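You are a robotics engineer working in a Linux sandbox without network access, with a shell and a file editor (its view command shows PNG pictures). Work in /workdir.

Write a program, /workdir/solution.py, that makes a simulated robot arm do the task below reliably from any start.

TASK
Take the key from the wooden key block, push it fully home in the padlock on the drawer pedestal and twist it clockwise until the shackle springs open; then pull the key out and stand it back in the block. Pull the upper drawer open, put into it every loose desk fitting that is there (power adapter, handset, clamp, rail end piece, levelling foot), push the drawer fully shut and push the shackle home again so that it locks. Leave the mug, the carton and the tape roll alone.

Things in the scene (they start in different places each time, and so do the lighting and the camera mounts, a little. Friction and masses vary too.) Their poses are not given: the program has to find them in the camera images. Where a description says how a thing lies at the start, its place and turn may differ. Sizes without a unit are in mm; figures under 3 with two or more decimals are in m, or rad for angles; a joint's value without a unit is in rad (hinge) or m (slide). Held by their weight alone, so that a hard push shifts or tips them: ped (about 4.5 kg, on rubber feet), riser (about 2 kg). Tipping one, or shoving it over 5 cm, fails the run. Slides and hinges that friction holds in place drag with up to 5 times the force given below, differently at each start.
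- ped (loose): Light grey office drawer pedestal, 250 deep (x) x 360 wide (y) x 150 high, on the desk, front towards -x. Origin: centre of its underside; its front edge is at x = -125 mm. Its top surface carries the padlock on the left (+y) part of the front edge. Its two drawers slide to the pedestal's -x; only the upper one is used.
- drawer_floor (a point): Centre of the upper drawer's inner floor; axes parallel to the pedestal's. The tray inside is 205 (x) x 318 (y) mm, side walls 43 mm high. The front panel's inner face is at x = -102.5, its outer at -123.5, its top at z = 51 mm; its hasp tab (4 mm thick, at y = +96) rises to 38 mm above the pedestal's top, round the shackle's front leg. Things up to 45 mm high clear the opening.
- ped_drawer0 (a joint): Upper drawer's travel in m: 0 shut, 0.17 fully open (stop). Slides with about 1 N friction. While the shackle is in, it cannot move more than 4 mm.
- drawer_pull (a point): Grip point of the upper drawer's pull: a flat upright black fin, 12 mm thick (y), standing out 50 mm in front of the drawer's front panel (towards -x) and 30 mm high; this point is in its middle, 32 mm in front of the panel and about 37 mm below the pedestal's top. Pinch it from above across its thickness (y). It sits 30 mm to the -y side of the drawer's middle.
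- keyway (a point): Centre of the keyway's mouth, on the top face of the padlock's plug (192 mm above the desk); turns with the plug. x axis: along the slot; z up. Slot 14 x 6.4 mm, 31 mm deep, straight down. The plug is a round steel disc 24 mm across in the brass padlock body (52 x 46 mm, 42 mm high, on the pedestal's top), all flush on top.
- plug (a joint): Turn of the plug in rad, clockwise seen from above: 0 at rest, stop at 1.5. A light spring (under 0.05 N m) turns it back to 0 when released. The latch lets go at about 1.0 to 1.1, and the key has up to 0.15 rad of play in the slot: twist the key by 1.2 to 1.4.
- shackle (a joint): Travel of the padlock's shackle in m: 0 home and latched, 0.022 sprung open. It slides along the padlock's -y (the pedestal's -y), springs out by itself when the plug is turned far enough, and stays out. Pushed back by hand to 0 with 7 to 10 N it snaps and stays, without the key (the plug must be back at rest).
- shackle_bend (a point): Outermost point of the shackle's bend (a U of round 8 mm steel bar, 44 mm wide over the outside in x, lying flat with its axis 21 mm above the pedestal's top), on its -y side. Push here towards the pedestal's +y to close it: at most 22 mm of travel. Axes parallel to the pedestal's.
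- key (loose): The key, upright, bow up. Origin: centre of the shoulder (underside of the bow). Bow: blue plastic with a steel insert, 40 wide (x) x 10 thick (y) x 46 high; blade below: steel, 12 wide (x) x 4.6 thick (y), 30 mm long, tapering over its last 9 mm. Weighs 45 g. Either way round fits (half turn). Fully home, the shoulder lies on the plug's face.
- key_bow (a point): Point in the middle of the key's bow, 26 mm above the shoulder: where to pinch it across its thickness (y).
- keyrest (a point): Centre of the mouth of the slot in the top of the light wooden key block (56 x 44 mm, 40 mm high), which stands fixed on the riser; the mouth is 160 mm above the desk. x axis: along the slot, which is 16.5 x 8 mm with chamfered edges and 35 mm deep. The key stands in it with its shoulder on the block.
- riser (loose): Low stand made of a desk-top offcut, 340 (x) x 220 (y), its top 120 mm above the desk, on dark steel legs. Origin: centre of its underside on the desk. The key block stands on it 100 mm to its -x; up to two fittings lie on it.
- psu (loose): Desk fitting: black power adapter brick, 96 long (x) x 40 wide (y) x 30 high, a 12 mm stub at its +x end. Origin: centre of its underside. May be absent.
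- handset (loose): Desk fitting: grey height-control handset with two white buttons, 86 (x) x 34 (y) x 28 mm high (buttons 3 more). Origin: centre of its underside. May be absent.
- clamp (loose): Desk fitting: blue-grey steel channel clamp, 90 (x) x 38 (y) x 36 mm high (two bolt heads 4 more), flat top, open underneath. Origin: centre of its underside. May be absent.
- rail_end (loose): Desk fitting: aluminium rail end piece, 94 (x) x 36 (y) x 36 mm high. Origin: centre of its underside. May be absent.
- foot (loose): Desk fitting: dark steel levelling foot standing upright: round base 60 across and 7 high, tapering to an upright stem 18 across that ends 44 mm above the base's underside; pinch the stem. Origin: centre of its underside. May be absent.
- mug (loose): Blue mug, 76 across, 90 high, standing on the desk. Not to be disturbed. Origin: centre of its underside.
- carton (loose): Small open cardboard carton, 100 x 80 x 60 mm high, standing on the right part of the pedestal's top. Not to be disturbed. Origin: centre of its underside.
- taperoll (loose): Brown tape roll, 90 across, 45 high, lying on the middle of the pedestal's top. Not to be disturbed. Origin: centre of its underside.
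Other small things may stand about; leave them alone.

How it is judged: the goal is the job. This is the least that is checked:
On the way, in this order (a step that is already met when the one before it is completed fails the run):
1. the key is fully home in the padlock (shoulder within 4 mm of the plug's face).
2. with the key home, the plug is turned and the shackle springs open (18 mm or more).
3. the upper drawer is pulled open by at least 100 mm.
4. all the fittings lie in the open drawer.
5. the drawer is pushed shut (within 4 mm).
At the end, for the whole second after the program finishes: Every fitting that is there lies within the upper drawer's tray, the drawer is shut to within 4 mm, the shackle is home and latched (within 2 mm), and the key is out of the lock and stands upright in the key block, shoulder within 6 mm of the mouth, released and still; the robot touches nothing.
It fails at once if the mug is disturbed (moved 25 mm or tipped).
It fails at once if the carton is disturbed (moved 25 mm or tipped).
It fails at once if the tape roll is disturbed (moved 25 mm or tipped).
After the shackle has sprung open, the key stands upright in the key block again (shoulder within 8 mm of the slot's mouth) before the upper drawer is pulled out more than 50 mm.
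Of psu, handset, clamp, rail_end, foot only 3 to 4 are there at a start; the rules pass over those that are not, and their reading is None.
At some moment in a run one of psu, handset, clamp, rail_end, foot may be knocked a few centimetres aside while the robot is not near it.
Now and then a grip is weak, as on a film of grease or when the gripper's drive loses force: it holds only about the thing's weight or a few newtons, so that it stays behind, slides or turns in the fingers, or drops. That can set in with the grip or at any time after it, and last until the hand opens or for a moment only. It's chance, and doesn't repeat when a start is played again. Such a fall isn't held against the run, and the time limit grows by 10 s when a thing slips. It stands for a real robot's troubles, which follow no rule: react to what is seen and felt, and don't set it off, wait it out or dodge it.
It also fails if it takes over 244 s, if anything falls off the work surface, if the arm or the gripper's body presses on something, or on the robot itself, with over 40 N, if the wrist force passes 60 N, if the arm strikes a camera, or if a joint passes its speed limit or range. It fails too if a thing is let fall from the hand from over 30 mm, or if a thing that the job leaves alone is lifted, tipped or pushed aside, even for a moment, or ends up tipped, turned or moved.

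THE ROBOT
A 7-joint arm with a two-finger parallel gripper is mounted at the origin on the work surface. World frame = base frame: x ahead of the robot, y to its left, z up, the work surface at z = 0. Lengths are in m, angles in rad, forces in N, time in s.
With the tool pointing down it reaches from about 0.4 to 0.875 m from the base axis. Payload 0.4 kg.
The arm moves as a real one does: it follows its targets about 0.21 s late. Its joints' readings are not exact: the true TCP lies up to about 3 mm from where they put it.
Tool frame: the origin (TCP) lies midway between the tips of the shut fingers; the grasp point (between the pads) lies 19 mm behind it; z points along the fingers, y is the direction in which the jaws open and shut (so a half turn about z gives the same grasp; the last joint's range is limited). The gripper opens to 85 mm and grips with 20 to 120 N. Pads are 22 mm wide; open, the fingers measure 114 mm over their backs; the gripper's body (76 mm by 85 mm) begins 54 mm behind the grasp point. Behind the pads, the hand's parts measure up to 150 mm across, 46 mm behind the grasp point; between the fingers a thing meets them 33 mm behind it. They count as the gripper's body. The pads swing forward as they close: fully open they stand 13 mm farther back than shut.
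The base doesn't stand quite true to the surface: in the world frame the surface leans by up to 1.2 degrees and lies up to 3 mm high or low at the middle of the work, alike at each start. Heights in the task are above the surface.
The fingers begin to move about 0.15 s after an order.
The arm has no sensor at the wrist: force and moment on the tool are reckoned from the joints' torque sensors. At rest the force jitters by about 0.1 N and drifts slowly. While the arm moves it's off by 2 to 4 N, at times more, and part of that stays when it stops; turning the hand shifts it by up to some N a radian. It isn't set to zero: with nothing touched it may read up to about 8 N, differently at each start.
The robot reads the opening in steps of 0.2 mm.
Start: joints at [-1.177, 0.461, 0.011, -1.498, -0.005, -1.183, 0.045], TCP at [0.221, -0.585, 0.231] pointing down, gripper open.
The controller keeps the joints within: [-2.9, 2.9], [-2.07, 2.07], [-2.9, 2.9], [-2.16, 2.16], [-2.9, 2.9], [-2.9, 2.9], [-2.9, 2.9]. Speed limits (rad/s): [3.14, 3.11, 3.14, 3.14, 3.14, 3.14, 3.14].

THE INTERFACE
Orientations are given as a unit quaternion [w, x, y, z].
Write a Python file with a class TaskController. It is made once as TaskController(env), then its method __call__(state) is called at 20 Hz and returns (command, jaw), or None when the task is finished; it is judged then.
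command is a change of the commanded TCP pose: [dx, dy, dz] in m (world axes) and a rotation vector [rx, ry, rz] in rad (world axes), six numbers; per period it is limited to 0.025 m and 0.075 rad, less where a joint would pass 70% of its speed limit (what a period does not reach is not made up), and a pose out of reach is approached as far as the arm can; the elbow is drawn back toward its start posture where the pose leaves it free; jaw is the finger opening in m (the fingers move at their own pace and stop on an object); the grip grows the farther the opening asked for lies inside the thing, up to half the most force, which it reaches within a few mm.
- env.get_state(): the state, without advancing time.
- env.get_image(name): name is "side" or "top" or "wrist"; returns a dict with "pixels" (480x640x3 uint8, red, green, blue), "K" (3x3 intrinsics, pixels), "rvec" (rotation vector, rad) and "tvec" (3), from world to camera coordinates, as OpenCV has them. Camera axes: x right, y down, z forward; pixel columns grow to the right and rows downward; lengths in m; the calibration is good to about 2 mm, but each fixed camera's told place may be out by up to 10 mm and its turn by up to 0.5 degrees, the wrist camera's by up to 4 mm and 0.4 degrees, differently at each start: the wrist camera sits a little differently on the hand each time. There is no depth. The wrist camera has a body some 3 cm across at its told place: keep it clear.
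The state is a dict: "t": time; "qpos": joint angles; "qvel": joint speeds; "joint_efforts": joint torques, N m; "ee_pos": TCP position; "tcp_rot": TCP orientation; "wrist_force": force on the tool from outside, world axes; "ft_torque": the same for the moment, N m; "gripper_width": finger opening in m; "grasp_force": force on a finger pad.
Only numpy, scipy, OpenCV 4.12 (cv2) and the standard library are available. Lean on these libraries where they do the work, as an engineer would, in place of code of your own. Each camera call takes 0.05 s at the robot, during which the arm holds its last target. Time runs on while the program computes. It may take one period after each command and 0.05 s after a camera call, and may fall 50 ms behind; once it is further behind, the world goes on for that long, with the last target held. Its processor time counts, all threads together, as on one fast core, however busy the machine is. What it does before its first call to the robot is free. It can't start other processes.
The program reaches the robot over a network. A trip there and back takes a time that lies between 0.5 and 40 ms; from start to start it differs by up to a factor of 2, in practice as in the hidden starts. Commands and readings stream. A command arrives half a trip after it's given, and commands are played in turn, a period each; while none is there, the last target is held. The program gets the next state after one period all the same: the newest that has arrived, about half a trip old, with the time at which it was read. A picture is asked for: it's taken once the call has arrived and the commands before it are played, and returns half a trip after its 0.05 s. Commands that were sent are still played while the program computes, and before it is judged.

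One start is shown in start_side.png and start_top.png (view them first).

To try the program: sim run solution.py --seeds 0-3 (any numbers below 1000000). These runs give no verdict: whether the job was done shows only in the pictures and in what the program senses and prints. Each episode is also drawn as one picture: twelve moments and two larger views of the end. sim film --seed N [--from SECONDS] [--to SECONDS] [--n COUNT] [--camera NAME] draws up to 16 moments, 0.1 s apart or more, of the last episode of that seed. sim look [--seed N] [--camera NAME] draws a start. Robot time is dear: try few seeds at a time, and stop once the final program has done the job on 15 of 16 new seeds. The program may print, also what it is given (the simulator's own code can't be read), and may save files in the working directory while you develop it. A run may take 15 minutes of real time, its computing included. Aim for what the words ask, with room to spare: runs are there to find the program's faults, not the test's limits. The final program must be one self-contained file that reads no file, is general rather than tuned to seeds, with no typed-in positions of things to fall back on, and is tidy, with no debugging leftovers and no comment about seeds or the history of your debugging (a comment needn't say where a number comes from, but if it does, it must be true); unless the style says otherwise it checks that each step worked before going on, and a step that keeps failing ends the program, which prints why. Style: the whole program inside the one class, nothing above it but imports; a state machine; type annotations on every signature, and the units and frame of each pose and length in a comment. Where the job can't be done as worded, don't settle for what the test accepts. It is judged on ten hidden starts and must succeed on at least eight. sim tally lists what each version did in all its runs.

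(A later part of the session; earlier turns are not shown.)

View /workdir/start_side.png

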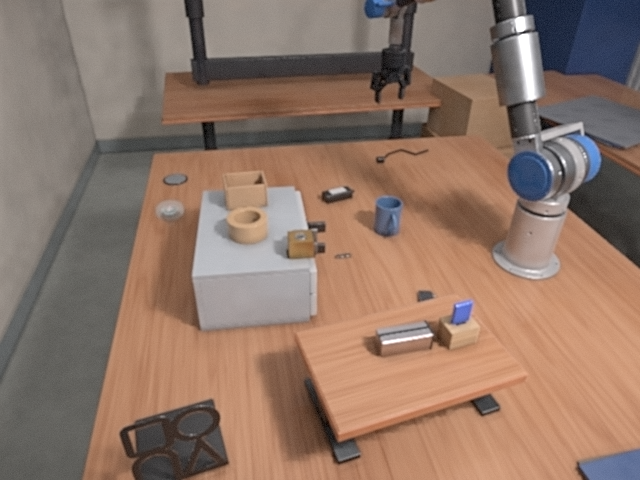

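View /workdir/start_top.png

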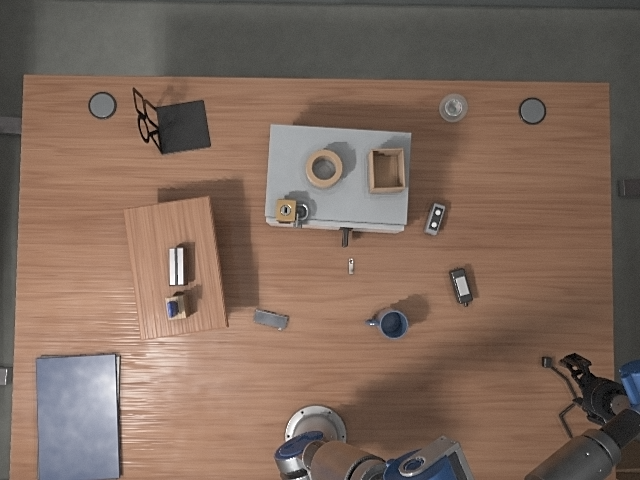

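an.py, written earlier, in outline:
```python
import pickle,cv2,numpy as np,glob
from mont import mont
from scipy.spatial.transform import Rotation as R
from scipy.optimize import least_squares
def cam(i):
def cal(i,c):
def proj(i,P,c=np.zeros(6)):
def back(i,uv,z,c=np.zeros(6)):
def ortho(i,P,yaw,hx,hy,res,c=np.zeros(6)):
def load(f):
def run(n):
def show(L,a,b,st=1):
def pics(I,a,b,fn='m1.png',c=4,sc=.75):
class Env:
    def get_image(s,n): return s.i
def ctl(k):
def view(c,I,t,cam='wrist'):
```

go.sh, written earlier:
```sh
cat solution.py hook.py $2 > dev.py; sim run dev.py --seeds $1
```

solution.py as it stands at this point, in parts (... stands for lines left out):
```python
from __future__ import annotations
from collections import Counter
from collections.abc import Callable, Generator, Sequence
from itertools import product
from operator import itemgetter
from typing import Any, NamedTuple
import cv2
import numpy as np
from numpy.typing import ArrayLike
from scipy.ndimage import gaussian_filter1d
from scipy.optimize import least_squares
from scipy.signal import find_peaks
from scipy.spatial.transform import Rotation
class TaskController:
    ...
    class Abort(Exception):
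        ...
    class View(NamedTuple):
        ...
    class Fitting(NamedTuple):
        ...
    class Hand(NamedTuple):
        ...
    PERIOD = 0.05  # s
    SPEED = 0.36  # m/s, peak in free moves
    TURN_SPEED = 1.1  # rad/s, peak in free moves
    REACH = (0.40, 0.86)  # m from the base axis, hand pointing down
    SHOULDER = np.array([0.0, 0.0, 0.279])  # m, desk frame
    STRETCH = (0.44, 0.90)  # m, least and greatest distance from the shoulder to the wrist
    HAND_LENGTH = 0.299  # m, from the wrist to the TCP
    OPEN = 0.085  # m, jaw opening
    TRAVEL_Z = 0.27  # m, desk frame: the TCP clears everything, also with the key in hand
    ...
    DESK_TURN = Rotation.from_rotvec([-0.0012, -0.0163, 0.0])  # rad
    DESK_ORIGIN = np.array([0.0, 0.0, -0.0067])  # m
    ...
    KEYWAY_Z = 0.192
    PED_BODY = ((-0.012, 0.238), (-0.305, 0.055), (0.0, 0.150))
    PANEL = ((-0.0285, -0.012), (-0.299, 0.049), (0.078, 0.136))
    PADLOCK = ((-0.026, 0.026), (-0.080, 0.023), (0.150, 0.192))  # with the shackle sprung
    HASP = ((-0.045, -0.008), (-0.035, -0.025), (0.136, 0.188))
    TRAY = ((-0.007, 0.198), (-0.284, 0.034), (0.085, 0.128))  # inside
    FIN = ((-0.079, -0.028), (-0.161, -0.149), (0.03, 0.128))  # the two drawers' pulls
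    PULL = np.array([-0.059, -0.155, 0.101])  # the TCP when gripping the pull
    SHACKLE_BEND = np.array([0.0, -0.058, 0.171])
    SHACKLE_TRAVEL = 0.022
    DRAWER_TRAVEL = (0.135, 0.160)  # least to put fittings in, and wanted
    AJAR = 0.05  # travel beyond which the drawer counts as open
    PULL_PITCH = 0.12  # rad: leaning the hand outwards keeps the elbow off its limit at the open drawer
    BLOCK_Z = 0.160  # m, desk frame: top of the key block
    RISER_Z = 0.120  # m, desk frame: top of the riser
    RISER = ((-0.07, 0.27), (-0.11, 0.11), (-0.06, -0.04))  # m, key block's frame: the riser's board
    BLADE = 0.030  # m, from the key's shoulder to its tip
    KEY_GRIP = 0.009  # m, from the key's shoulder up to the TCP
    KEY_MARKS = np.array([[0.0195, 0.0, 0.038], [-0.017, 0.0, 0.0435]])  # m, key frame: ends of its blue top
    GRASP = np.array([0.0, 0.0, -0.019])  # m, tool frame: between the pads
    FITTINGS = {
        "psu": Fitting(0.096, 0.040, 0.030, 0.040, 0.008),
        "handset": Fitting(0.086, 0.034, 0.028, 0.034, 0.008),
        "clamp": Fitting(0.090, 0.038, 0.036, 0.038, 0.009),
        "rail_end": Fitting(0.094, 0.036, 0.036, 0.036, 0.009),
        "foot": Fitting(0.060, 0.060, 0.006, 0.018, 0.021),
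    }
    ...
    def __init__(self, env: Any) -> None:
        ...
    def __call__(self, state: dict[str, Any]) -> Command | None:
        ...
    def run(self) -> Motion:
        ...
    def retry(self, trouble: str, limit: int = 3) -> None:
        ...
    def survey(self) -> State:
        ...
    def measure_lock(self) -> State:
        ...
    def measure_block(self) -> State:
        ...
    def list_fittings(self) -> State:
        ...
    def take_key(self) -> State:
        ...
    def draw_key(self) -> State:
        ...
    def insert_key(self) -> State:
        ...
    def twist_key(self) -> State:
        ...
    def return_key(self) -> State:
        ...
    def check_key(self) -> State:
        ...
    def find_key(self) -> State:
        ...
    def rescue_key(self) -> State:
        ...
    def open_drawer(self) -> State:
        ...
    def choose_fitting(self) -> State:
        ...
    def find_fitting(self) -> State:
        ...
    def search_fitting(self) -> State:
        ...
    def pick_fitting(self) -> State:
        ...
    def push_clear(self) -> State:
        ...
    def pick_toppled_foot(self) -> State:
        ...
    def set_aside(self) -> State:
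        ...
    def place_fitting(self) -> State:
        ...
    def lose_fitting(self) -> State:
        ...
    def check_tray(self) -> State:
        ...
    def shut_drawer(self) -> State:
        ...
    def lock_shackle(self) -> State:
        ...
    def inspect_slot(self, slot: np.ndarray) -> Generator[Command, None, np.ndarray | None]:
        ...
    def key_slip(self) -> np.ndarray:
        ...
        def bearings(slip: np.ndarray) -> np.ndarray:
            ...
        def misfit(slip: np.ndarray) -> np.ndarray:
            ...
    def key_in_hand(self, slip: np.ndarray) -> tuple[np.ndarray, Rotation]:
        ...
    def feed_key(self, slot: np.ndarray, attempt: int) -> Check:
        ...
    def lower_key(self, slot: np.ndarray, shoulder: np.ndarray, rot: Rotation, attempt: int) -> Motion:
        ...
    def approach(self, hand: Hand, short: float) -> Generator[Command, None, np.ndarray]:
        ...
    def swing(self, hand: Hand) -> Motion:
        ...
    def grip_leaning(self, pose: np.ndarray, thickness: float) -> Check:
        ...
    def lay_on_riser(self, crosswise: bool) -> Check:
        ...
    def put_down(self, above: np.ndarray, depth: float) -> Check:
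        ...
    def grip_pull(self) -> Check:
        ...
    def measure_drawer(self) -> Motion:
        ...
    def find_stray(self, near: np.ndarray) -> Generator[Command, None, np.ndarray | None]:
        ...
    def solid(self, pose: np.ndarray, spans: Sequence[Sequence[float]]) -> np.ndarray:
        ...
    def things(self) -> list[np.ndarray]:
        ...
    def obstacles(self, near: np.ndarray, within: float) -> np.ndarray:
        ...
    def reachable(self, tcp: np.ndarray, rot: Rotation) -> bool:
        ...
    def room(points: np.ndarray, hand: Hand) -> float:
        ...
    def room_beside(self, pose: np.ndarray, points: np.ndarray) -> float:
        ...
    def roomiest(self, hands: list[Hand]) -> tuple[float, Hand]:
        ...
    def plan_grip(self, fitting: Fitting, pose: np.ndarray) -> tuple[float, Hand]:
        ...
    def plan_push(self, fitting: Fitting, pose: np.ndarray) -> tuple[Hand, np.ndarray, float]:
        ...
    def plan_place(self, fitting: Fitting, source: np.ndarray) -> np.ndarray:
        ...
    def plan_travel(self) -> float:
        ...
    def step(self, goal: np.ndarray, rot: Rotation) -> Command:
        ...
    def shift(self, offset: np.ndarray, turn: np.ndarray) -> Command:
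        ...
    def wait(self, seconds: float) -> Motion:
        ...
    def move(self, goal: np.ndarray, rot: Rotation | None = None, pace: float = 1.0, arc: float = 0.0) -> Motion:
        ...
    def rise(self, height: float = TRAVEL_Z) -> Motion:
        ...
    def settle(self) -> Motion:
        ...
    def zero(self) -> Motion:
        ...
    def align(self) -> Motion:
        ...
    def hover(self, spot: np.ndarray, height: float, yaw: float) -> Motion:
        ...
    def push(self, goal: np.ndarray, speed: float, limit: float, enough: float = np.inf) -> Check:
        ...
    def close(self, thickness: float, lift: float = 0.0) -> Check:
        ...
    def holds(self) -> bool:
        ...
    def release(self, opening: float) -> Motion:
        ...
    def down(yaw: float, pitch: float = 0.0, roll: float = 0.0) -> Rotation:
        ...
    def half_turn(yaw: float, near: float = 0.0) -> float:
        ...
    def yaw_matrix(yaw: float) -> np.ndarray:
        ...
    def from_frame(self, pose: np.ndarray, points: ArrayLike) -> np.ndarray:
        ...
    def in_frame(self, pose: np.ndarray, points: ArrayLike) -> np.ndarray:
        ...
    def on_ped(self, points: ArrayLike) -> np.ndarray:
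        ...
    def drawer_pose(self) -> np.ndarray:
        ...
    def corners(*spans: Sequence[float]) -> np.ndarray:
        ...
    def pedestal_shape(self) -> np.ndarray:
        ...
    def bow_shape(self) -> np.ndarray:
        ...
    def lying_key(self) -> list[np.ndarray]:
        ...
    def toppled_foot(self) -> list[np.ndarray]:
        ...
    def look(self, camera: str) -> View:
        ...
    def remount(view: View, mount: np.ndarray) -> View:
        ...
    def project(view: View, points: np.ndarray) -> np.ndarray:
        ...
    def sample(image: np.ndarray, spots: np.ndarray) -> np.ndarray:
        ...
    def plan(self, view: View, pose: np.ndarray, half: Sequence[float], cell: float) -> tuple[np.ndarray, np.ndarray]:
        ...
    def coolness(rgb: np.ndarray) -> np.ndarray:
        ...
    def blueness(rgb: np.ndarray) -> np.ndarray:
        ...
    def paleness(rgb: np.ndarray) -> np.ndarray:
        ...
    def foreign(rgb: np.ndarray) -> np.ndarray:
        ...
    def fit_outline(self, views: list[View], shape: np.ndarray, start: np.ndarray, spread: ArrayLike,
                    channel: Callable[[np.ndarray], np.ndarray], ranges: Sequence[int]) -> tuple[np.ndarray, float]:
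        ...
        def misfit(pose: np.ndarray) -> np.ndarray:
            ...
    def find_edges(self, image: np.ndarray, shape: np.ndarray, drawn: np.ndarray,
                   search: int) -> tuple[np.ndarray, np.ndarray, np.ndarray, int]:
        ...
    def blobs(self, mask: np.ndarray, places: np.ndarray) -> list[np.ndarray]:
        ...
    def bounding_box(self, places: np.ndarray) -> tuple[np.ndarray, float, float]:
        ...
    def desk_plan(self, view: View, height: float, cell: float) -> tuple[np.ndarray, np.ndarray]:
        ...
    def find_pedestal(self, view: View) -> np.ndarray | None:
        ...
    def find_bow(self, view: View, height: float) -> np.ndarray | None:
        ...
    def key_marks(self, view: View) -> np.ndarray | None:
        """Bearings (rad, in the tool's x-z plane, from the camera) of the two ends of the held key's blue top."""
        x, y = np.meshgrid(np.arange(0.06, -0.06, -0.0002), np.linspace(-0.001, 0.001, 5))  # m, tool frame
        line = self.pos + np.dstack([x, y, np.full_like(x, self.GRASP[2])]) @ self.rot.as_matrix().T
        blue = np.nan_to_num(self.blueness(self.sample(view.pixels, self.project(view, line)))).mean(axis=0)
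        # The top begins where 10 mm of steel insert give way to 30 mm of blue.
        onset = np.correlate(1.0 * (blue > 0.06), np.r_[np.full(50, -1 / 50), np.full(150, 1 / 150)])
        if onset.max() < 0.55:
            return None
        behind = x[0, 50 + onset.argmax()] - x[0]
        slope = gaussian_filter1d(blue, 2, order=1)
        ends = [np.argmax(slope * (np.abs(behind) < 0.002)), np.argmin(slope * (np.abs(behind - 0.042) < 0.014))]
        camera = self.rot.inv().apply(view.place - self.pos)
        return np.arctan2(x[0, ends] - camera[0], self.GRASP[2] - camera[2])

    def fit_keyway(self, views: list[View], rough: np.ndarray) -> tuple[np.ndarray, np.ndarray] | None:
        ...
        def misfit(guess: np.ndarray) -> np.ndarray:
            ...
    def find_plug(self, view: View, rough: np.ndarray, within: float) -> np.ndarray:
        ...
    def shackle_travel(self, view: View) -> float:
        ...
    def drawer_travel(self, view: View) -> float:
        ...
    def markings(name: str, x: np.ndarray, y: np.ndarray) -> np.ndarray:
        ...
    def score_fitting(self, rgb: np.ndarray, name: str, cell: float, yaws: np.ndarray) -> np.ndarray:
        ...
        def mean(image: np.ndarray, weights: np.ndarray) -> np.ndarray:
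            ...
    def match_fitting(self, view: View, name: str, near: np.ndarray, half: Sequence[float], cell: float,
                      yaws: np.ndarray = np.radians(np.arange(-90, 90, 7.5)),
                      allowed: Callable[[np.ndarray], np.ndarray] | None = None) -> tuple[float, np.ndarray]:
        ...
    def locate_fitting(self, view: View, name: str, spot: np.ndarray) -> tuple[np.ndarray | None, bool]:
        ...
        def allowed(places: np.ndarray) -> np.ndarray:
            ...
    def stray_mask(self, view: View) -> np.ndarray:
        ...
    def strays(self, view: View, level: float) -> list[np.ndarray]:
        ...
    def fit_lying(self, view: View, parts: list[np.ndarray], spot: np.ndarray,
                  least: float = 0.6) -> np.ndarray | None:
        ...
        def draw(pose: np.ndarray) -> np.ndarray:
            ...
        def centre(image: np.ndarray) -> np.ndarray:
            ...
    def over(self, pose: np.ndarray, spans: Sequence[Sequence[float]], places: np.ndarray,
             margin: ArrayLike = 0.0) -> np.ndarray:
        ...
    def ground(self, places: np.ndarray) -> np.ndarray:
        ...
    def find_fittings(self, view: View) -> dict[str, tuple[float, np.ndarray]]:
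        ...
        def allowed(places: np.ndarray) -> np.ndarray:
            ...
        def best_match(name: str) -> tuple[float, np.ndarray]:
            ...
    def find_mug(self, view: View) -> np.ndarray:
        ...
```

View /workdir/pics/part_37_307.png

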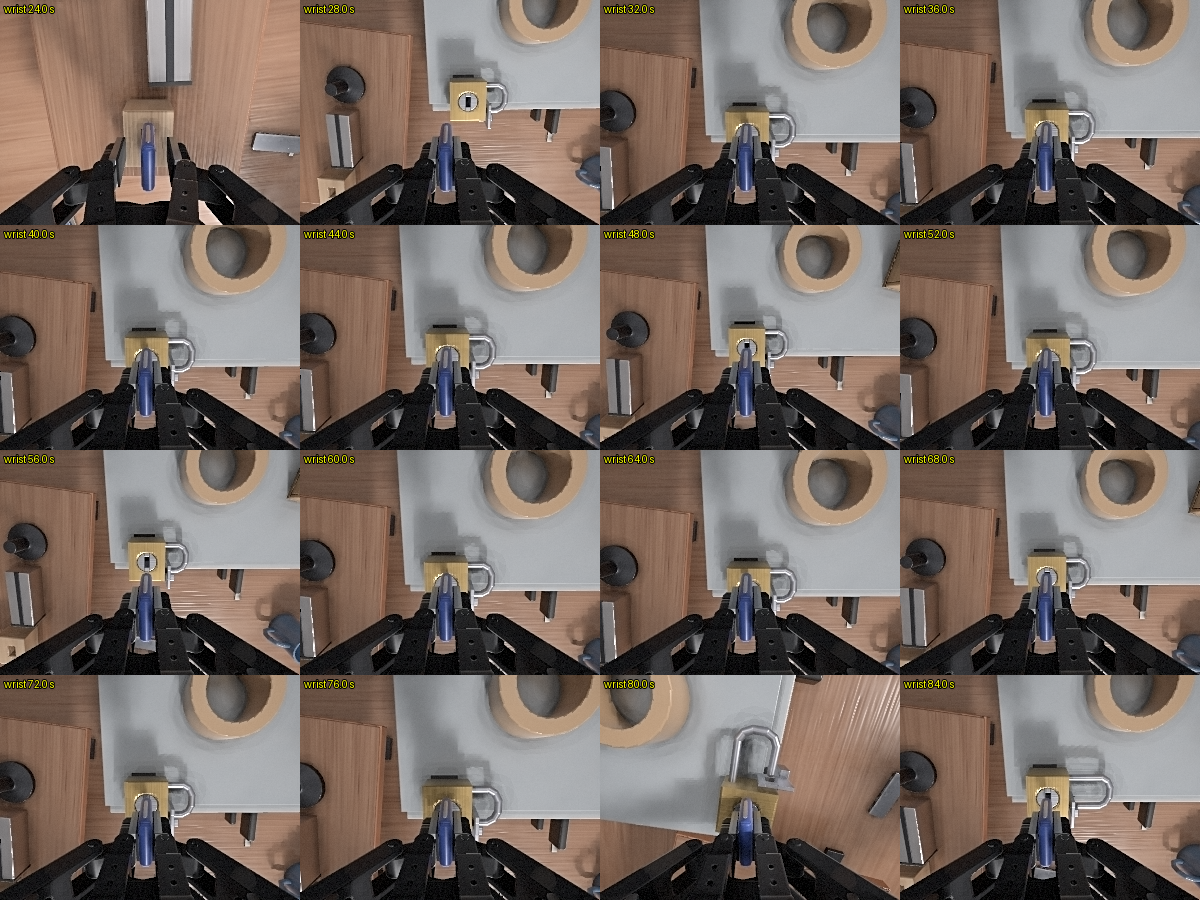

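```bash
cd /workdir && cat > stop.py <<'E'
_C=TaskController
class TaskController(_C):
    def __call__(s,st):
        if st['t']>46 or s._st=='check_key': s._dump(); return None
        return _C.__call__(s,st)
E
sh go.sh 307 stop.py | grep -v drawn | tee o.txt; n=$(grep -o 'r_[0-9]*' o.txt | head -1 | cut -c3-); python3 - <<E
from an import *
L,I,k=run($n); print(k); show(L,23,41,3)
E
```

```text
seed 307: ran (47.38 s, 3.62 s of it while the program computed)
  peaks (forces smoothed over 0.04 s; joint_speed as a share of its limit): {'wrist_N': 21.87, 'joint_speed': 0.34}
  printed:
    [0.0 measure_lock] d/r_44546.pkl
    [12.6 measure_block] [14.9 list_fittings] [18.6 take_key] [24.7 draw_key] [26.8 insert_key] Trying again: the key does not go home in the padlock.
    [32.5 draw_key] [34.1 insert_key] Trying again: the key does not go home in the padlock.
    [39.7 draw_key] [41.3 insert_key] 
1 run
{'mount': array([-0.0053,  0.0017,  0.0019, -0.0018,  0.0001,  0.002 ]), 'top_shift': array([ 0.0039, -0.0126,  0.    ]), 'ped': array([ 0.6089,  0.1244, -0.0009,  0.0128]), 'block': array([ 0.4415,  0.3559,  0.1591, -0.1234]), 'drawer': 0.0}
23.03 [441.5 355.6 167.8] [-0.2  0.6  0.2] [-3.3 -2.2 -1.6] w35.0 j35 g0.0 yaw-0.12
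23.18 [441.5 355.6 167.7] [-0.2  0.6  0.2] [-3.5 -2.2 -1.6] w35.0 j35 g0.0 yaw-0.13
23.33 [441.1 356.  167.7] [0.2 0.2 0.3] [-3.2 -2.5 -1.4] w35.0 j35 g0.0 yaw-0.12
23.48 [440.7 356.5 167.7] [ 0.6 -0.4  0.3] [-3.6 -2.2 -1.5] w35.0 j35 g0.0 yaw-0.12
23.63 [440.5 356.8 167.6] [ 0.8 -0.6  0.3] [-3.5 -2.2 -1.6] w35.0 j35 g0.0 yaw-0.12
23.78 [440.5 356.8 167.6] [ 0.8 -0.6  0.3] [-3.4 -2.2 -1.5] w35.0 j35 g0.0 yaw-0.12
23.93 [440.3 356.6 167.6] [ 1.  -0.4  0.4] [-3.6 -2.3 -1.6] w35.0 j35 g0.0 yaw-0.12
24.08 [441.  356.6 168.1] [ 0.4 -0.5 -0.1] [-3.5 -2.5 -1.6] w35.0 j18 g0.0 yaw-0.12
24.23 [441.3 356.9 168.4] [ 0.  -0.7 -0.4] [-4.  -2.8 -2.1] w35.0 j11 g0.0 yaw-0.12
24.38 [441.4 357.  168.5] [-0.1 -0.8 -0.6] [-3.8 -2.8 -2.1] w18.0 j0 g0.0 yaw-0.12
24.53 [441.4 356.7 168.6] [-0.1 -0.5 -0.6] [-4.  -3.7 -1.1] w9.3 j0 g59.3 yaw-0.12
24.68 [441.4 356.7 168.6] [-0.1 -0.6 -0.7] [-3.8 -3.6 -1.1] w9.3 j0 g59.3 yaw-0.12
24.92 [441.4 356.7 168.6] [-0.  -0.6  5.3] [-3.9 -3.5 -1. ] w9.3 j0 g59.3 yaw-0.12
25.07 [441.3 356.7 169.2] [ 0.  -0.6 10.8] [-4.  -2.6 -2.8] w9.3 j0 g59.2 yaw-0.12
25.22 [441.4 356.4 171.8] [-0.  -0.2 14.2] [-3.9 -2.2 -2.7] w9.3 j0 g59.2 yaw-0.12
25.37 [441.7 356.4 179.1] [-0.3 -0.2 12.8] [-4.5 -1.6 -2.2] w9.3 j0 g59.2 yaw-0.12
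25.52 [441.9 356.6 186.9] [-0.6 -0.4 11.1] [-4.9 -2.2 -2.3] w9.3 j0 g59.2 yaw-0.12
25.67 [441.9 356.6 193.4] [-0.6 -0.4  4.6] [-5.2 -2.1 -2.3] w9.3 j0 g59.2 yaw-0.12
25.82 [442.1 356.5 197.4] [-0.8 -0.4  2.2] [-5.7 -1.7 -2. ] w9.3 j0 g59.2 yaw-0.12
25.97 [442.  356.2 198.4] [-0.6 -0.  21.2] [-5.5 -1.4 -2.7] w9.3 j0 g59.2 yaw-0.12
26.12 [441.7 355.7 205.7] [-0.4  0.5 42.7] [-5.2 -1.7 -3.2] w9.3 j0 g59.2 yaw-0.12
26.27 [442.4 355.8 227.2] [-1.1  0.4 41.1] [-5.5 -2.9 -1.8] w9.3 j0 g59.2 yaw-0.13
26.42 [443.2 355.8 252.5] [-1.9  0.4 17.5] [-5.2 -2.4 -1.8] w9.3 j0 g59.2 yaw-0.13
26.57 [442.9 356.4 266.7] [-1.5 -0.2  3.3] [-5.9 -2.5 -1.5] w9.3 j0 g59.2 yaw-0.12
26.72 [442.1 356.2 269.3] [-0.8 -0.1  0.7] [-6.  -2.7 -2. ] w9.3 j0 g59.2 yaw-0.12
26.95 [441.9 356.3 269.9] [  6.6 -10.1   0.1] [-5.9 -2.7 -2. ] w9.3 j0 g59.2 yaw-0.12
27.10 [443.6 354.3 270.3] [ 23.9 -34.3  -0.3] [-6.2 -2.2 -2.3] w9.3 j0 g59.2 yaw-0.12
27.25 [453.1 341.9 270.6] [ 41.2 -59.1  -0.6] [-6.4 -1.8 -1.3] w9.3 j0 g59.2 yaw-0.10
27.40 [473.5 314.8 272.3] [ 51.6 -74.5  -2.3] [-5.6 -1.4 -1.9] w9.3 j0 g59.2 yaw-0.09
27.55 [501.  278.1 276.2] [ 54.9 -80.3  -6.2] [-5.  -2.1 -1.2] w9.3 j0 g59.2 yaw-0.07
27.70 [531.3 236.6 276.8] [ 51.4 -76.   -6.8] [-5.5 -2.5 -1.2] w9.3 j0 g59.2 yaw-0.05
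27.85 [560.8 195.6 276.8] [ 40.9 -61.3  -6.8] [-4.3 -3.3 -2. ] w9.3 j0 g59.2 yaw-0.02
28.00 [585.6 160.5 276.6] [ 23.3 -36.1  -6.6] [-3.7 -2.7 -1.4] w9.3 j0 g59.2 yaw-0.01
28.15 [601.9 135.2 276.3] [  7.  -10.8  -6.3] [-4.5 -2.8 -2.2] w9.3 j0 g59.2 yaw0.00
28.30 [607.8 125.4 274.3] [ 1.2 -1.  -4.3] [-5.3 -3.3 -2. ] w9.3 j0 g59.2 yaw0.01
28.45 [608.8 125.7 272.1] [ 0.1 -1.3 -2.1] [-5.7 -3.1 -2.4] w9.3 j0 g59.2 yaw0.01
28.60 [609.1 126.1 271.2] [-0.1 -1.8 -2.3] [-5.6 -2.6 -2. ] w9.3 j0 g59.2 yaw0.01
28.82 [609.7 125.3 271. ] [  0.1  -0.9 -15.3] [-5.6 -2.7 -1.8] w9.3 j0 g59.2 yaw0.01
28.98 [612.5 124.5 263.8] [ -1.6  -0.1 -25.7] [-4.2 -2.8 -1.5] w9.3 j0 g59.2 yaw0.01
29.12 [612.8 125.  247.1] [ -1.3  -0.6 -17.8] [-3.9 -2.8 -1.6] w9.3 j0 g59.2 yaw0.01
29.27 [612.7 125.  233.6] [-1.2 -0.6 -4.3] [-3.5 -3.7 -2.2] w9.3 j0 g59.2 yaw0.01
29.43 [613.4 124.9 229.9] [-2.  -0.5 -0.5] [-6.1 -2.7  6.4] w9.3 j0 g60.6 yaw0.01
29.57 [614.9 124.9 230. ] [-3.5 -0.4 -0.7] [-4.6 -2.1  6.1] w9.3 j0 g60.5 yaw0.01
29.73 [615.  124.7 229.9] [-3.6 -0.2 -0.6] [-5.3 -1.7  6.5] w9.3 j0 g60.7 yaw0.01
29.88 [614.9 124.4 229.9] [-3.5  0.  -0.6] [-4.4 -1.2  6.3] w9.3 j0 g60.6 yaw0.01
30.02 [614.5 124.  230. ] [-3.1  0.4 -0.7] [-2.9 -2.4  5.4] w9.3 j0 g60.5 yaw0.01
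30.18 [613.7 124.  229.9] [-2.2  0.4 -0.6] [-2.8 -2.8  6. ] w9.3 j0 g60.4 yaw0.01
30.32 [612.6 124.2 229.8] [-1.1  0.2 -0.5] [-5.7 -2.3  7. ] w9.3 j0 g60.5 yaw0.01
30.48 [611.6 124.5 229.6] [-0.1 -0.  -0.3] [-3.8 -2.9  6.7] w9.3 j0 g60.6 yaw0.01
30.62 [611.1 124.8 229.5] [ 0.3 -0.4 -0.2] [-3.6 -3.2  7. ] w9.3 j0 g60.6 yaw0.01
30.77 [610.9 125.1 229.4] [ 0.6 -0.6 -0.1] [-4.  -3.   6.9] w9.3 j0 g60.6 yaw0.01
30.93 [610.9 125.  229.3] [ 0.5 -0.6 -0. ] [-4.2 -2.9  7.2] w9.3 j0 g60.6 yaw0.01
31.07 [611.  125.  229.3] [ 0.4 -0.6 -0. ] [-4.6 -2.7  7.6] w9.3 j0 g60.6 yaw0.01
31.23 [611.1 125.  229.3] [ 0.4 -0.5  0. ] [-5.1 -2.4  7.6] w9.3 j0 g60.6 yaw0.01
31.38 [611.2 124.9 229.3] [ 0.3 -0.5  0. ] [-5.4 -2.5  8. ] w9.3 j0 g60.7 yaw0.01
31.52 [611.2 124.9 229.3] [ 0.2 -0.5  0. ] [-5.7 -2.3  8.1] w9.3 j0 g60.8 yaw0.01
31.68 [611.3 124.9 229.3] [ 0.2 -0.4 -1.1] [-5.9 -2.   8.2] w9.3 j0 g60.9 yaw0.01
31.82 [611.3 124.8 229.2] [ 0.2 -0.4 -2.8] [-5.7 -1.8  9.5] w9.3 j0 g61.1 yaw0.01
31.98 [611.4 124.8 228.9] [ 0.  -0.4 -4.4] [-7.3 -1.8 13. ] w9.3 j0 g61.6 yaw0.01
32.12 [611.7 124.8 228.6] [-0.2 -0.4  0.9] [-9.2 -2.  17.3] w9.3 j0 g62.3 yaw0.01
32.27 [611.7 124.8 228.6] [-0.3 -0.4  0.9] [-8.9 -2.2 15. ] w9.3 j0 g62.3 yaw0.01
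32.42 [611.4 124.8 229. ] [ 0.1 -0.4  0.5] [-6.4 -1.9 10.9] w9.3 j0 g61.5 yaw0.01
32.65 [611.2 124.8 229.1] [ 0.3 -0.4  6.4] [-5.5 -1.6  9.7] w9.3 j0 g61.3 yaw0.01
32.80 [609.9 124.4 229.5] [ 1.5  0.  12. ] [-4.  -2.3  2.6] w9.3 j0 g60.0 yaw0.01
32.95 [606.9 123.7 231.5] [ 4.6  0.7 16. ] [-4.6 -2.7 -2.6] w9.3 j0 g59.3 yaw0.01
33.10 [607.5 123.7 239.5] [ 3.9  0.7 14. ] [-4.6 -2.7 -2.9] w9.3 j0 g59.3 yaw0.01
33.25 [608.2 123.7 247.3] [ 3.3  0.7 12.2] [-3.8 -2.7 -2.9] w9.3 j0 g59.3 yaw0.01
33.40 [608.3 123.8 253.8] [3.1 0.7 5.7] [-4.  -2.5 -2.4] w9.3 j0 g59.3 yaw0.01
33.55 [608.5 123.8 257.9] [2.9 0.6 2.7] [-4.2 -2.1 -2.4] w9.3 j0 g59.3 yaw0.01
33.70 [608.3 123.8 258.8] [ 3.1  0.6 10.1] [-3.8 -2.1 -3. ] w9.3 j0 g59.3 yaw0.01
33.85 [608.2 123.8 262.5] [3.2 0.7 7.5] [-3.7 -2.  -2.6] w9.3 j0 g59.3 yaw0.01
34.00 [608.7 123.8 267.9] [2.8 0.6 2.1] [-3.5 -1.7 -2.2] w9.3 j0 g59.3 yaw0.01
34.15 [608.5 123.8 269.3] [2.9 0.6 0.7] [-3.6 -1.5 -2. ] w9.3 j0 g59.3 yaw0.01
34.38 [608.3 123.7 269.6] [2.1 0.7 0.4] [-3.5 -1.9 -2.2] w9.3 j0 g59.3 yaw0.01
34.53 [607.9 123.1 274.4] [ 1.4  1.3 -4.4] [-3.8 -2.2 -1.8] w9.3 j0 g59.3 yaw0.01
34.68 [607.5 123.2 275.5] [ 1.4  1.2 -5.5] [-4.3 -2.  -1.4] w9.3 j0 g59.2 yaw0.01
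34.83 [607.2 123.  274.1] [ 1.7  1.4 -4.1] [-4.7 -2.  -1. ] w9.3 j0 g59.2 yaw0.01
34.98 [606.4 123.3 271.9] [ 2.5  1.1 -1.9] [-4.7 -1.8 -1.4] w9.3 j0 g59.2 yaw0.01
35.13 [606.  123.6 270.7] [ 3.   0.8 -0.7] [-5.2 -1.5 -1.4] w9.3 j0 g59.2 yaw0.01
35.37 [605.9 123.8 269.9] [ 4.   0.6 -8.6] [-4.7 -1.5 -1.6] w9.3 j0 g59.2 yaw0.01
35.52 [608.7 124.5 268.2] [  3.1  -0.1 -24.3] [-4.6 -1.3 -0.2] w9.3 j0 g59.2 yaw0.01
35.67 [609.6 124.9 252.6] [  3.4  -0.4 -21.8] [-4.3 -1.9 -0.9] w9.3 j0 g59.2 yaw0.01
35.82 [610.4 124.7 236.6] [ 2.9 -0.2 -6.9] [-4.9 -1.7 -1.7] w9.3 j0 g59.2 yaw0.01
35.97 [610.9 124.6 229.1] [ 2.3 -0.1  0.5] [-6.6 -1.4  6.7] w9.3 j0 g60.5 yaw0.01
36.12 [612.1 124.4 229.4] [1.1 0.  0.2] [-7.  -1.8  8.6] w9.3 j0 g60.6 yaw0.01
36.27 [612.5 124.4 229.4] [0.7 0.  0.3] [-7.6 -1.5  9.5] w9.3 j0 g60.8 yaw0.01
36.42 [612.6 124.4 229.4] [ 0.6 -0.   0.3] [-7.3 -1.4  9.7] w9.3 j0 g60.9 yaw0.01
36.57 [612.8 124.5 229.4] [ 0.4 -0.   0.2] [-7.2 -1.5 10.3] w9.3 j0 g60.9 yaw0.01
36.72 [612.8 124.4 229.4] [ 0.4 -0.   0.2] [-7.  -1.5 10.2] w9.3 j0 g60.9 yaw0.01
36.87 [612.8 124.4 229.4] [ 0.4 -0.   0.2] [-7.1 -1.4 10.3] w9.3 j0 g60.9 yaw0.01
37.02 [612.8 124.4 229.4] [ 0.4 -0.   0.2] [-7.  -1.4 10.3] w9.3 j0 g60.9 yaw0.01
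37.17 [612.8 124.4 229.4] [0.4 0.  0.2] [-7.3 -1.3 10.3] w9.3 j0 g60.9 yaw0.01
37.32 [612.8 124.4 229.4] [0.4 0.  0.2] [-7.1 -1.2 10.2] w9.3 j0 g60.9 yaw0.01
37.47 [612.8 124.4 229.4] [0.4 0.  0.2] [-7.3 -1.2 10.2] w9.3 j0 g60.9 yaw0.01
37.62 [612.8 124.4 229.4] [0.4 0.  0.2] [-7.2 -1.4 10.2] w9.3 j0 g60.9 yaw0.01
37.77 [612.8 124.4 229.4] [0.4 0.  0.2] [-7.1 -1.3 10.3] w9.3 j0 g60.9 yaw0.01
37.92 [612.8 124.4 229.4] [0.4 0.  0.2] [-7.2 -1.1 10.2] w9.3 j0 g60.9 yaw0.01
38.07 [612.8 124.4 229.4] [0.4 0.  0.2] [-7.3 -1.2 10.4] w9.3 j0 g61.0 yaw0.01
38.22 [612.8 124.4 229.4] [0.4 0.  0.2] [-7.2 -1.3 10.3] w9.3 j0 g61.0 yaw0.01
38.37 [612.8 124.4 229.4] [ 0.4  0.  -1.6] [-6.8 -1.1 10. ] w9.3 j0 g61.0 yaw0.01
38.52 [612.8 124.4 229.4] [ 0.5  0.  -3.4] [-6.9 -1.1 10.3] w9.3 j0 g61.0 yaw0.01
38.67 [613.1 124.4 229.5] [ 0.1 -0.  -5.2] [-7.6 -1.6 10.3] w9.3 j0 g61.0 yaw0.01
38.82 [613.7 124.6 229.5] [-0.5 -0.1 -7. ] [-9.5 -1.9 11. ] w9.3 j0 g61.2 yaw0.01
38.97 [616.  125.  229.9] [-2.8 -0.6 -9.1] [-4.8 -2.3  9.5] w9.3 j0 g60.9 yaw0.01
39.12 [616.2 125.1 229.6] [ -3.   -0.6 -10.6] [-7.  -2.1 14.2] w9.3 j0 g61.5 yaw0.01
39.27 [616.5 125.1 229.3] [-3.3 -0.7  0. ] [-8.7 -2.6 18.8] w9.3 j0 g62.2 yaw0.01
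39.42 [616.8 125.2 229.2] [-3.6 -0.8  0.9] [-7.1 -2.  18.8] w9.3 j0 g62.5 yaw0.01
39.57 [615.4 124.8 229.7] [-2.2 -0.4  0.4] [-2.6 -1.7  8.9] w9.3 j0 g61.2 yaw0.01
39.79 [614.2 124.5 230. ] [-1.  -0.1  4.2] [-2.5 -2.1  7. ] w9.3 j0 g60.8 yaw0.01
39.94 [613.5 124.3 230.1] [-0.2  0.1 10. ] [-2.1 -1.9  3.9] w9.3 j0 g60.2 yaw0.01
40.09 [610.9 123.6 231.2] [ 2.4  0.8 15. ] [-3.7 -2.3 -1.7] w9.3 j0 g59.4 yaw0.01
40.24 [611.3 123.6 238.5] [ 2.   0.9 13.6] [-3.9 -2.2 -1.1] w9.3 j0 g59.4 yaw0.01
40.39 [612.  123.5 246.6] [ 1.3  1.  11.5] [-4.3 -2.2 -2.1] w9.3 j0 g59.4 yaw0.01
40.54 [612.1 123.3 253.3] [1.2 1.1 6.8] [-4.5 -2.5 -1.5] w9.3 j0 g59.4 yaw0.01
40.69 [612.3 123.3 258.6] [1.  1.2 1.5] [-4.6 -2.3 -1.3] w9.3 j0 g59.4 yaw0.01
40.84 [612.2 123.2 260.1] [1.1 1.3 8.3] [-4.7 -2.3 -1.6] w9.3 j0 g59.4 yaw0.01
40.99 [611.8 123.  262.7] [1.4 1.4 7.3] [-4.4 -2.3 -1.9] w9.3 j0 g59.4 yaw0.01
```

```bash
cd /workdir && ls d/*.pkl | wc -l; ls *.py | tr '\n' ' '; cat > km.py <<'E'
from an import *
from scipy.ndimage import gaussian_filter1d
import matplotlib; matplotlib.use('Agg'); import matplotlib.pyplot as plt
E
python3 -c "import matplotlib" ; cat > km.py <<'E'
from an import *
from scipy.ndimage import gaussian_filter1d
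L,I,k=run(44546); c=ctl(k); O=[]
for t,s,n,i in I:
    if n!='wrist' or t<24: continue
    r=L[np.argmin(abs(L[:,0]-t))]; c.pos=r[1:4]; c.rot=c.down(r[13]); v=view(c,I,t)
    print(round(t,1),s,c.key_marks(v))
    x, y = np.meshgrid(np.arange(0.06, -0.06, -0.0002), np.linspace(-0.001, 0.001, 5))
    line = c.pos + np.dstack([x, y, np.full_like(x, c.GRASP[2])]) @ c.rot.as_matrix().T
    uv=c.project(v,line); b=np.nan_to_num(c.blueness(c.sample(v.pixels,uv))).mean(0)
    im=cv2.resize(i['pixels'][240:430,270:350],None,fx=4,fy=4,interpolation=cv2.INTER_CUBIC)
    p=np.c_[60+b*400,(uv[2,:,1]-240+.5)*4].astype('i4'); cv2.polylines(im,[p],False,(0,255,0),1); cv2.line(im,(60,0),(60,760),(255,0,0)); O.append(im)
cv2.imwrite('m1.png',np.hstack(O[:5])[...,::-1])
E
python3 km.py
```

View /workdir/m1.png

```text
17
a1.py a2.py a3.py a5.py an.py dev.py e1.py e10.py e11.py e12.py e13.py e14.py e2.py e3.py e4.py e5.py e6.py e7.py e8.py e9.py ed.py fin.py hook.py inj.py inj2.py mont.py probe0.py probe1.py solution.py stop.py t1.py t2.py t3.py t4.py t5.py v2.py v3.py v4.py 24.7 take_key [-0.478  -0.7161]
26.8 draw_key [-0.4788 -0.7166]
28.6 insert_key [-0.4776 -0.7422]
32.5 insert_key [-0.343  -0.5839]
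34.1 draw_key [-0.347  -0.5874]
35.2 insert_key [-0.4768 -0.7397]
39.7 insert_key [-0.3538 -0.5945]
41.3 draw_key [-0.3583 -0.5994]
42.3 insert_key [-0.4767 -0.7405]
Traceback (most recent call last):
  File "<string>", line 1, in <module>
    import matplotlib
ModuleNotFoundError: No module named 'matplotlib'
```

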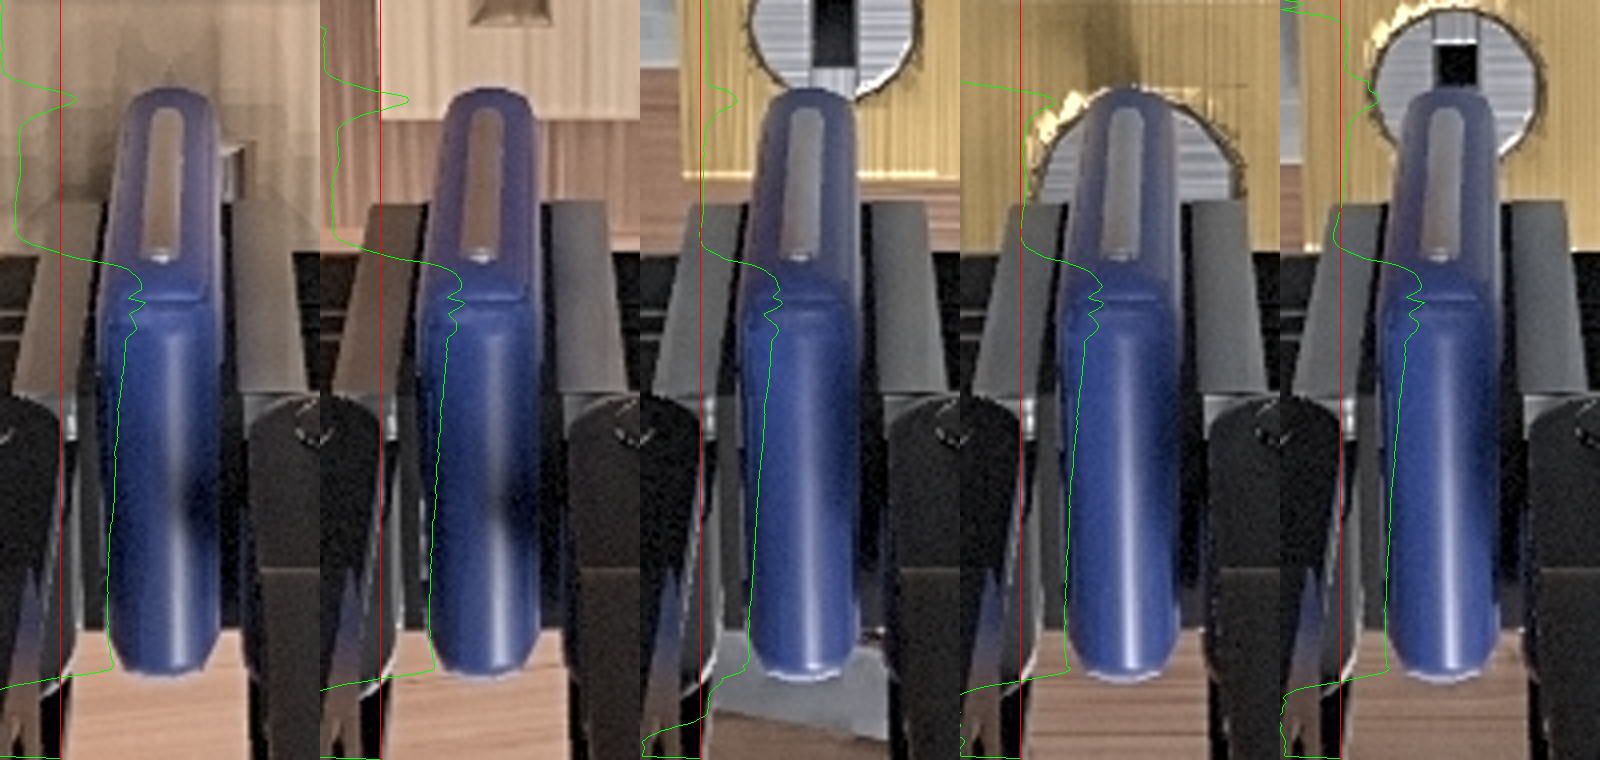

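```bash
cd /workdir && cp solution.py v5.py && python3 - <<'E'
s=open('solution.py').read()
a="""        slope = gaussian_filter1d(blue, 2, order=1)
        ends = [np.argmax(slope * (np.abs(behind) < 0.002)), np.argmin(slope * (np.abs(behind - 0.042) < 0.014))]
"""
b="""        # It ends where the blue does. Clipping hides the edges between grey things and wood behind it.
        slope, clipped = (gaussian_filter1d(profile, 2, order=1) for profile in (blue, np.clip(blue, 0.02, 0.12)))
        length = behind[np.argmin(clipped * (np.abs(behind - 0.042) < 0.014))]
        ends = [np.argmax(slope * (np.abs(behind) < 0.002)), np.argmin(slope * (np.abs(behind - length) < 0.001))]
"""
assert s.count(a)==1
open('solution.py','w').write(s.replace(a,b))
E
cat > km2.py <<'E'
from an import *
import v5
for f in sorted(glob.glob('d/r_*.pkl')):
    n=f[4:-4]
    try: L,I,k=run(n)
    except Exception as e: print(n,e); continue
    c=ctl(k); out=[]; ref=None
    for t,s,cam_,i in I:
        r=L[np.argmin(abs(L[:,0]-t))]
        if cam_!='wrist' or not(0.008<r[10]<0.012) or 'key' not in s: continue
        c.pos=r[1:4]; c.rot=c.down(r[13]); c.env.i=i; v=c.look('wrist')
        m=c.key_marks(v); o=v5.TaskController.key_marks(c,v)
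        if m is None: out.append('None'); continue
        if s=='take_key': ref=m
        d=(m-ref)*1e3; out.append('%d,%d'%tuple(d.round())+('' if np.allclose(m,o) else '(was %d)'%round((o-ref)[1]*1e3)))
    print(n,' '.join(out))
E
python3 km2.py
```

```text
14561 0,0 0,0 1,-1 1,-1 1,-1 2,-2 -3,-5 -2,-6
23073 0,0 -2,-2 -2,-1 1,2 0,1 0,1 -4,-3 -5,-3 -1,-1 1,0
24605 0,0 0,1 -1,-2 1,-1 1,-1 2,2 -4,-6 -4,-5 2,3 2,2
24875 0,0 -2,-1 0,-2 2,-1 2,-1 2,0 -4,-6 -3,-5 0,1 0,1
29467 0,0 1,0 0,1 -21,-26 -23,-26 0,0 3,1 -5,-4 1,1 2,3
34347 0,0 0,-1
44546 0,0 -1,0 0,1(was -26) 135,132 131,129 1,3(was -24) 124,122 120,117 1,3(was -24)
58208 0,0 4,0 -1,2 0,-2 0,-3 2,0 -6,-7 -5,-7 7,1 2,2
62425 0,0 0,0 1,-1 -2,-2 -2,-2 0,1 -6,-7 -5,-7 1,0 1,1
72067 0,0 2,1 1,5 0,3 0,2 2,3 -5,-3 -4,-2 2,1 2,1
83797 0,0 -1,-1 1,2 2,2 2,2 3,0 -3,-3 -3,-3 0,1 1,0
```

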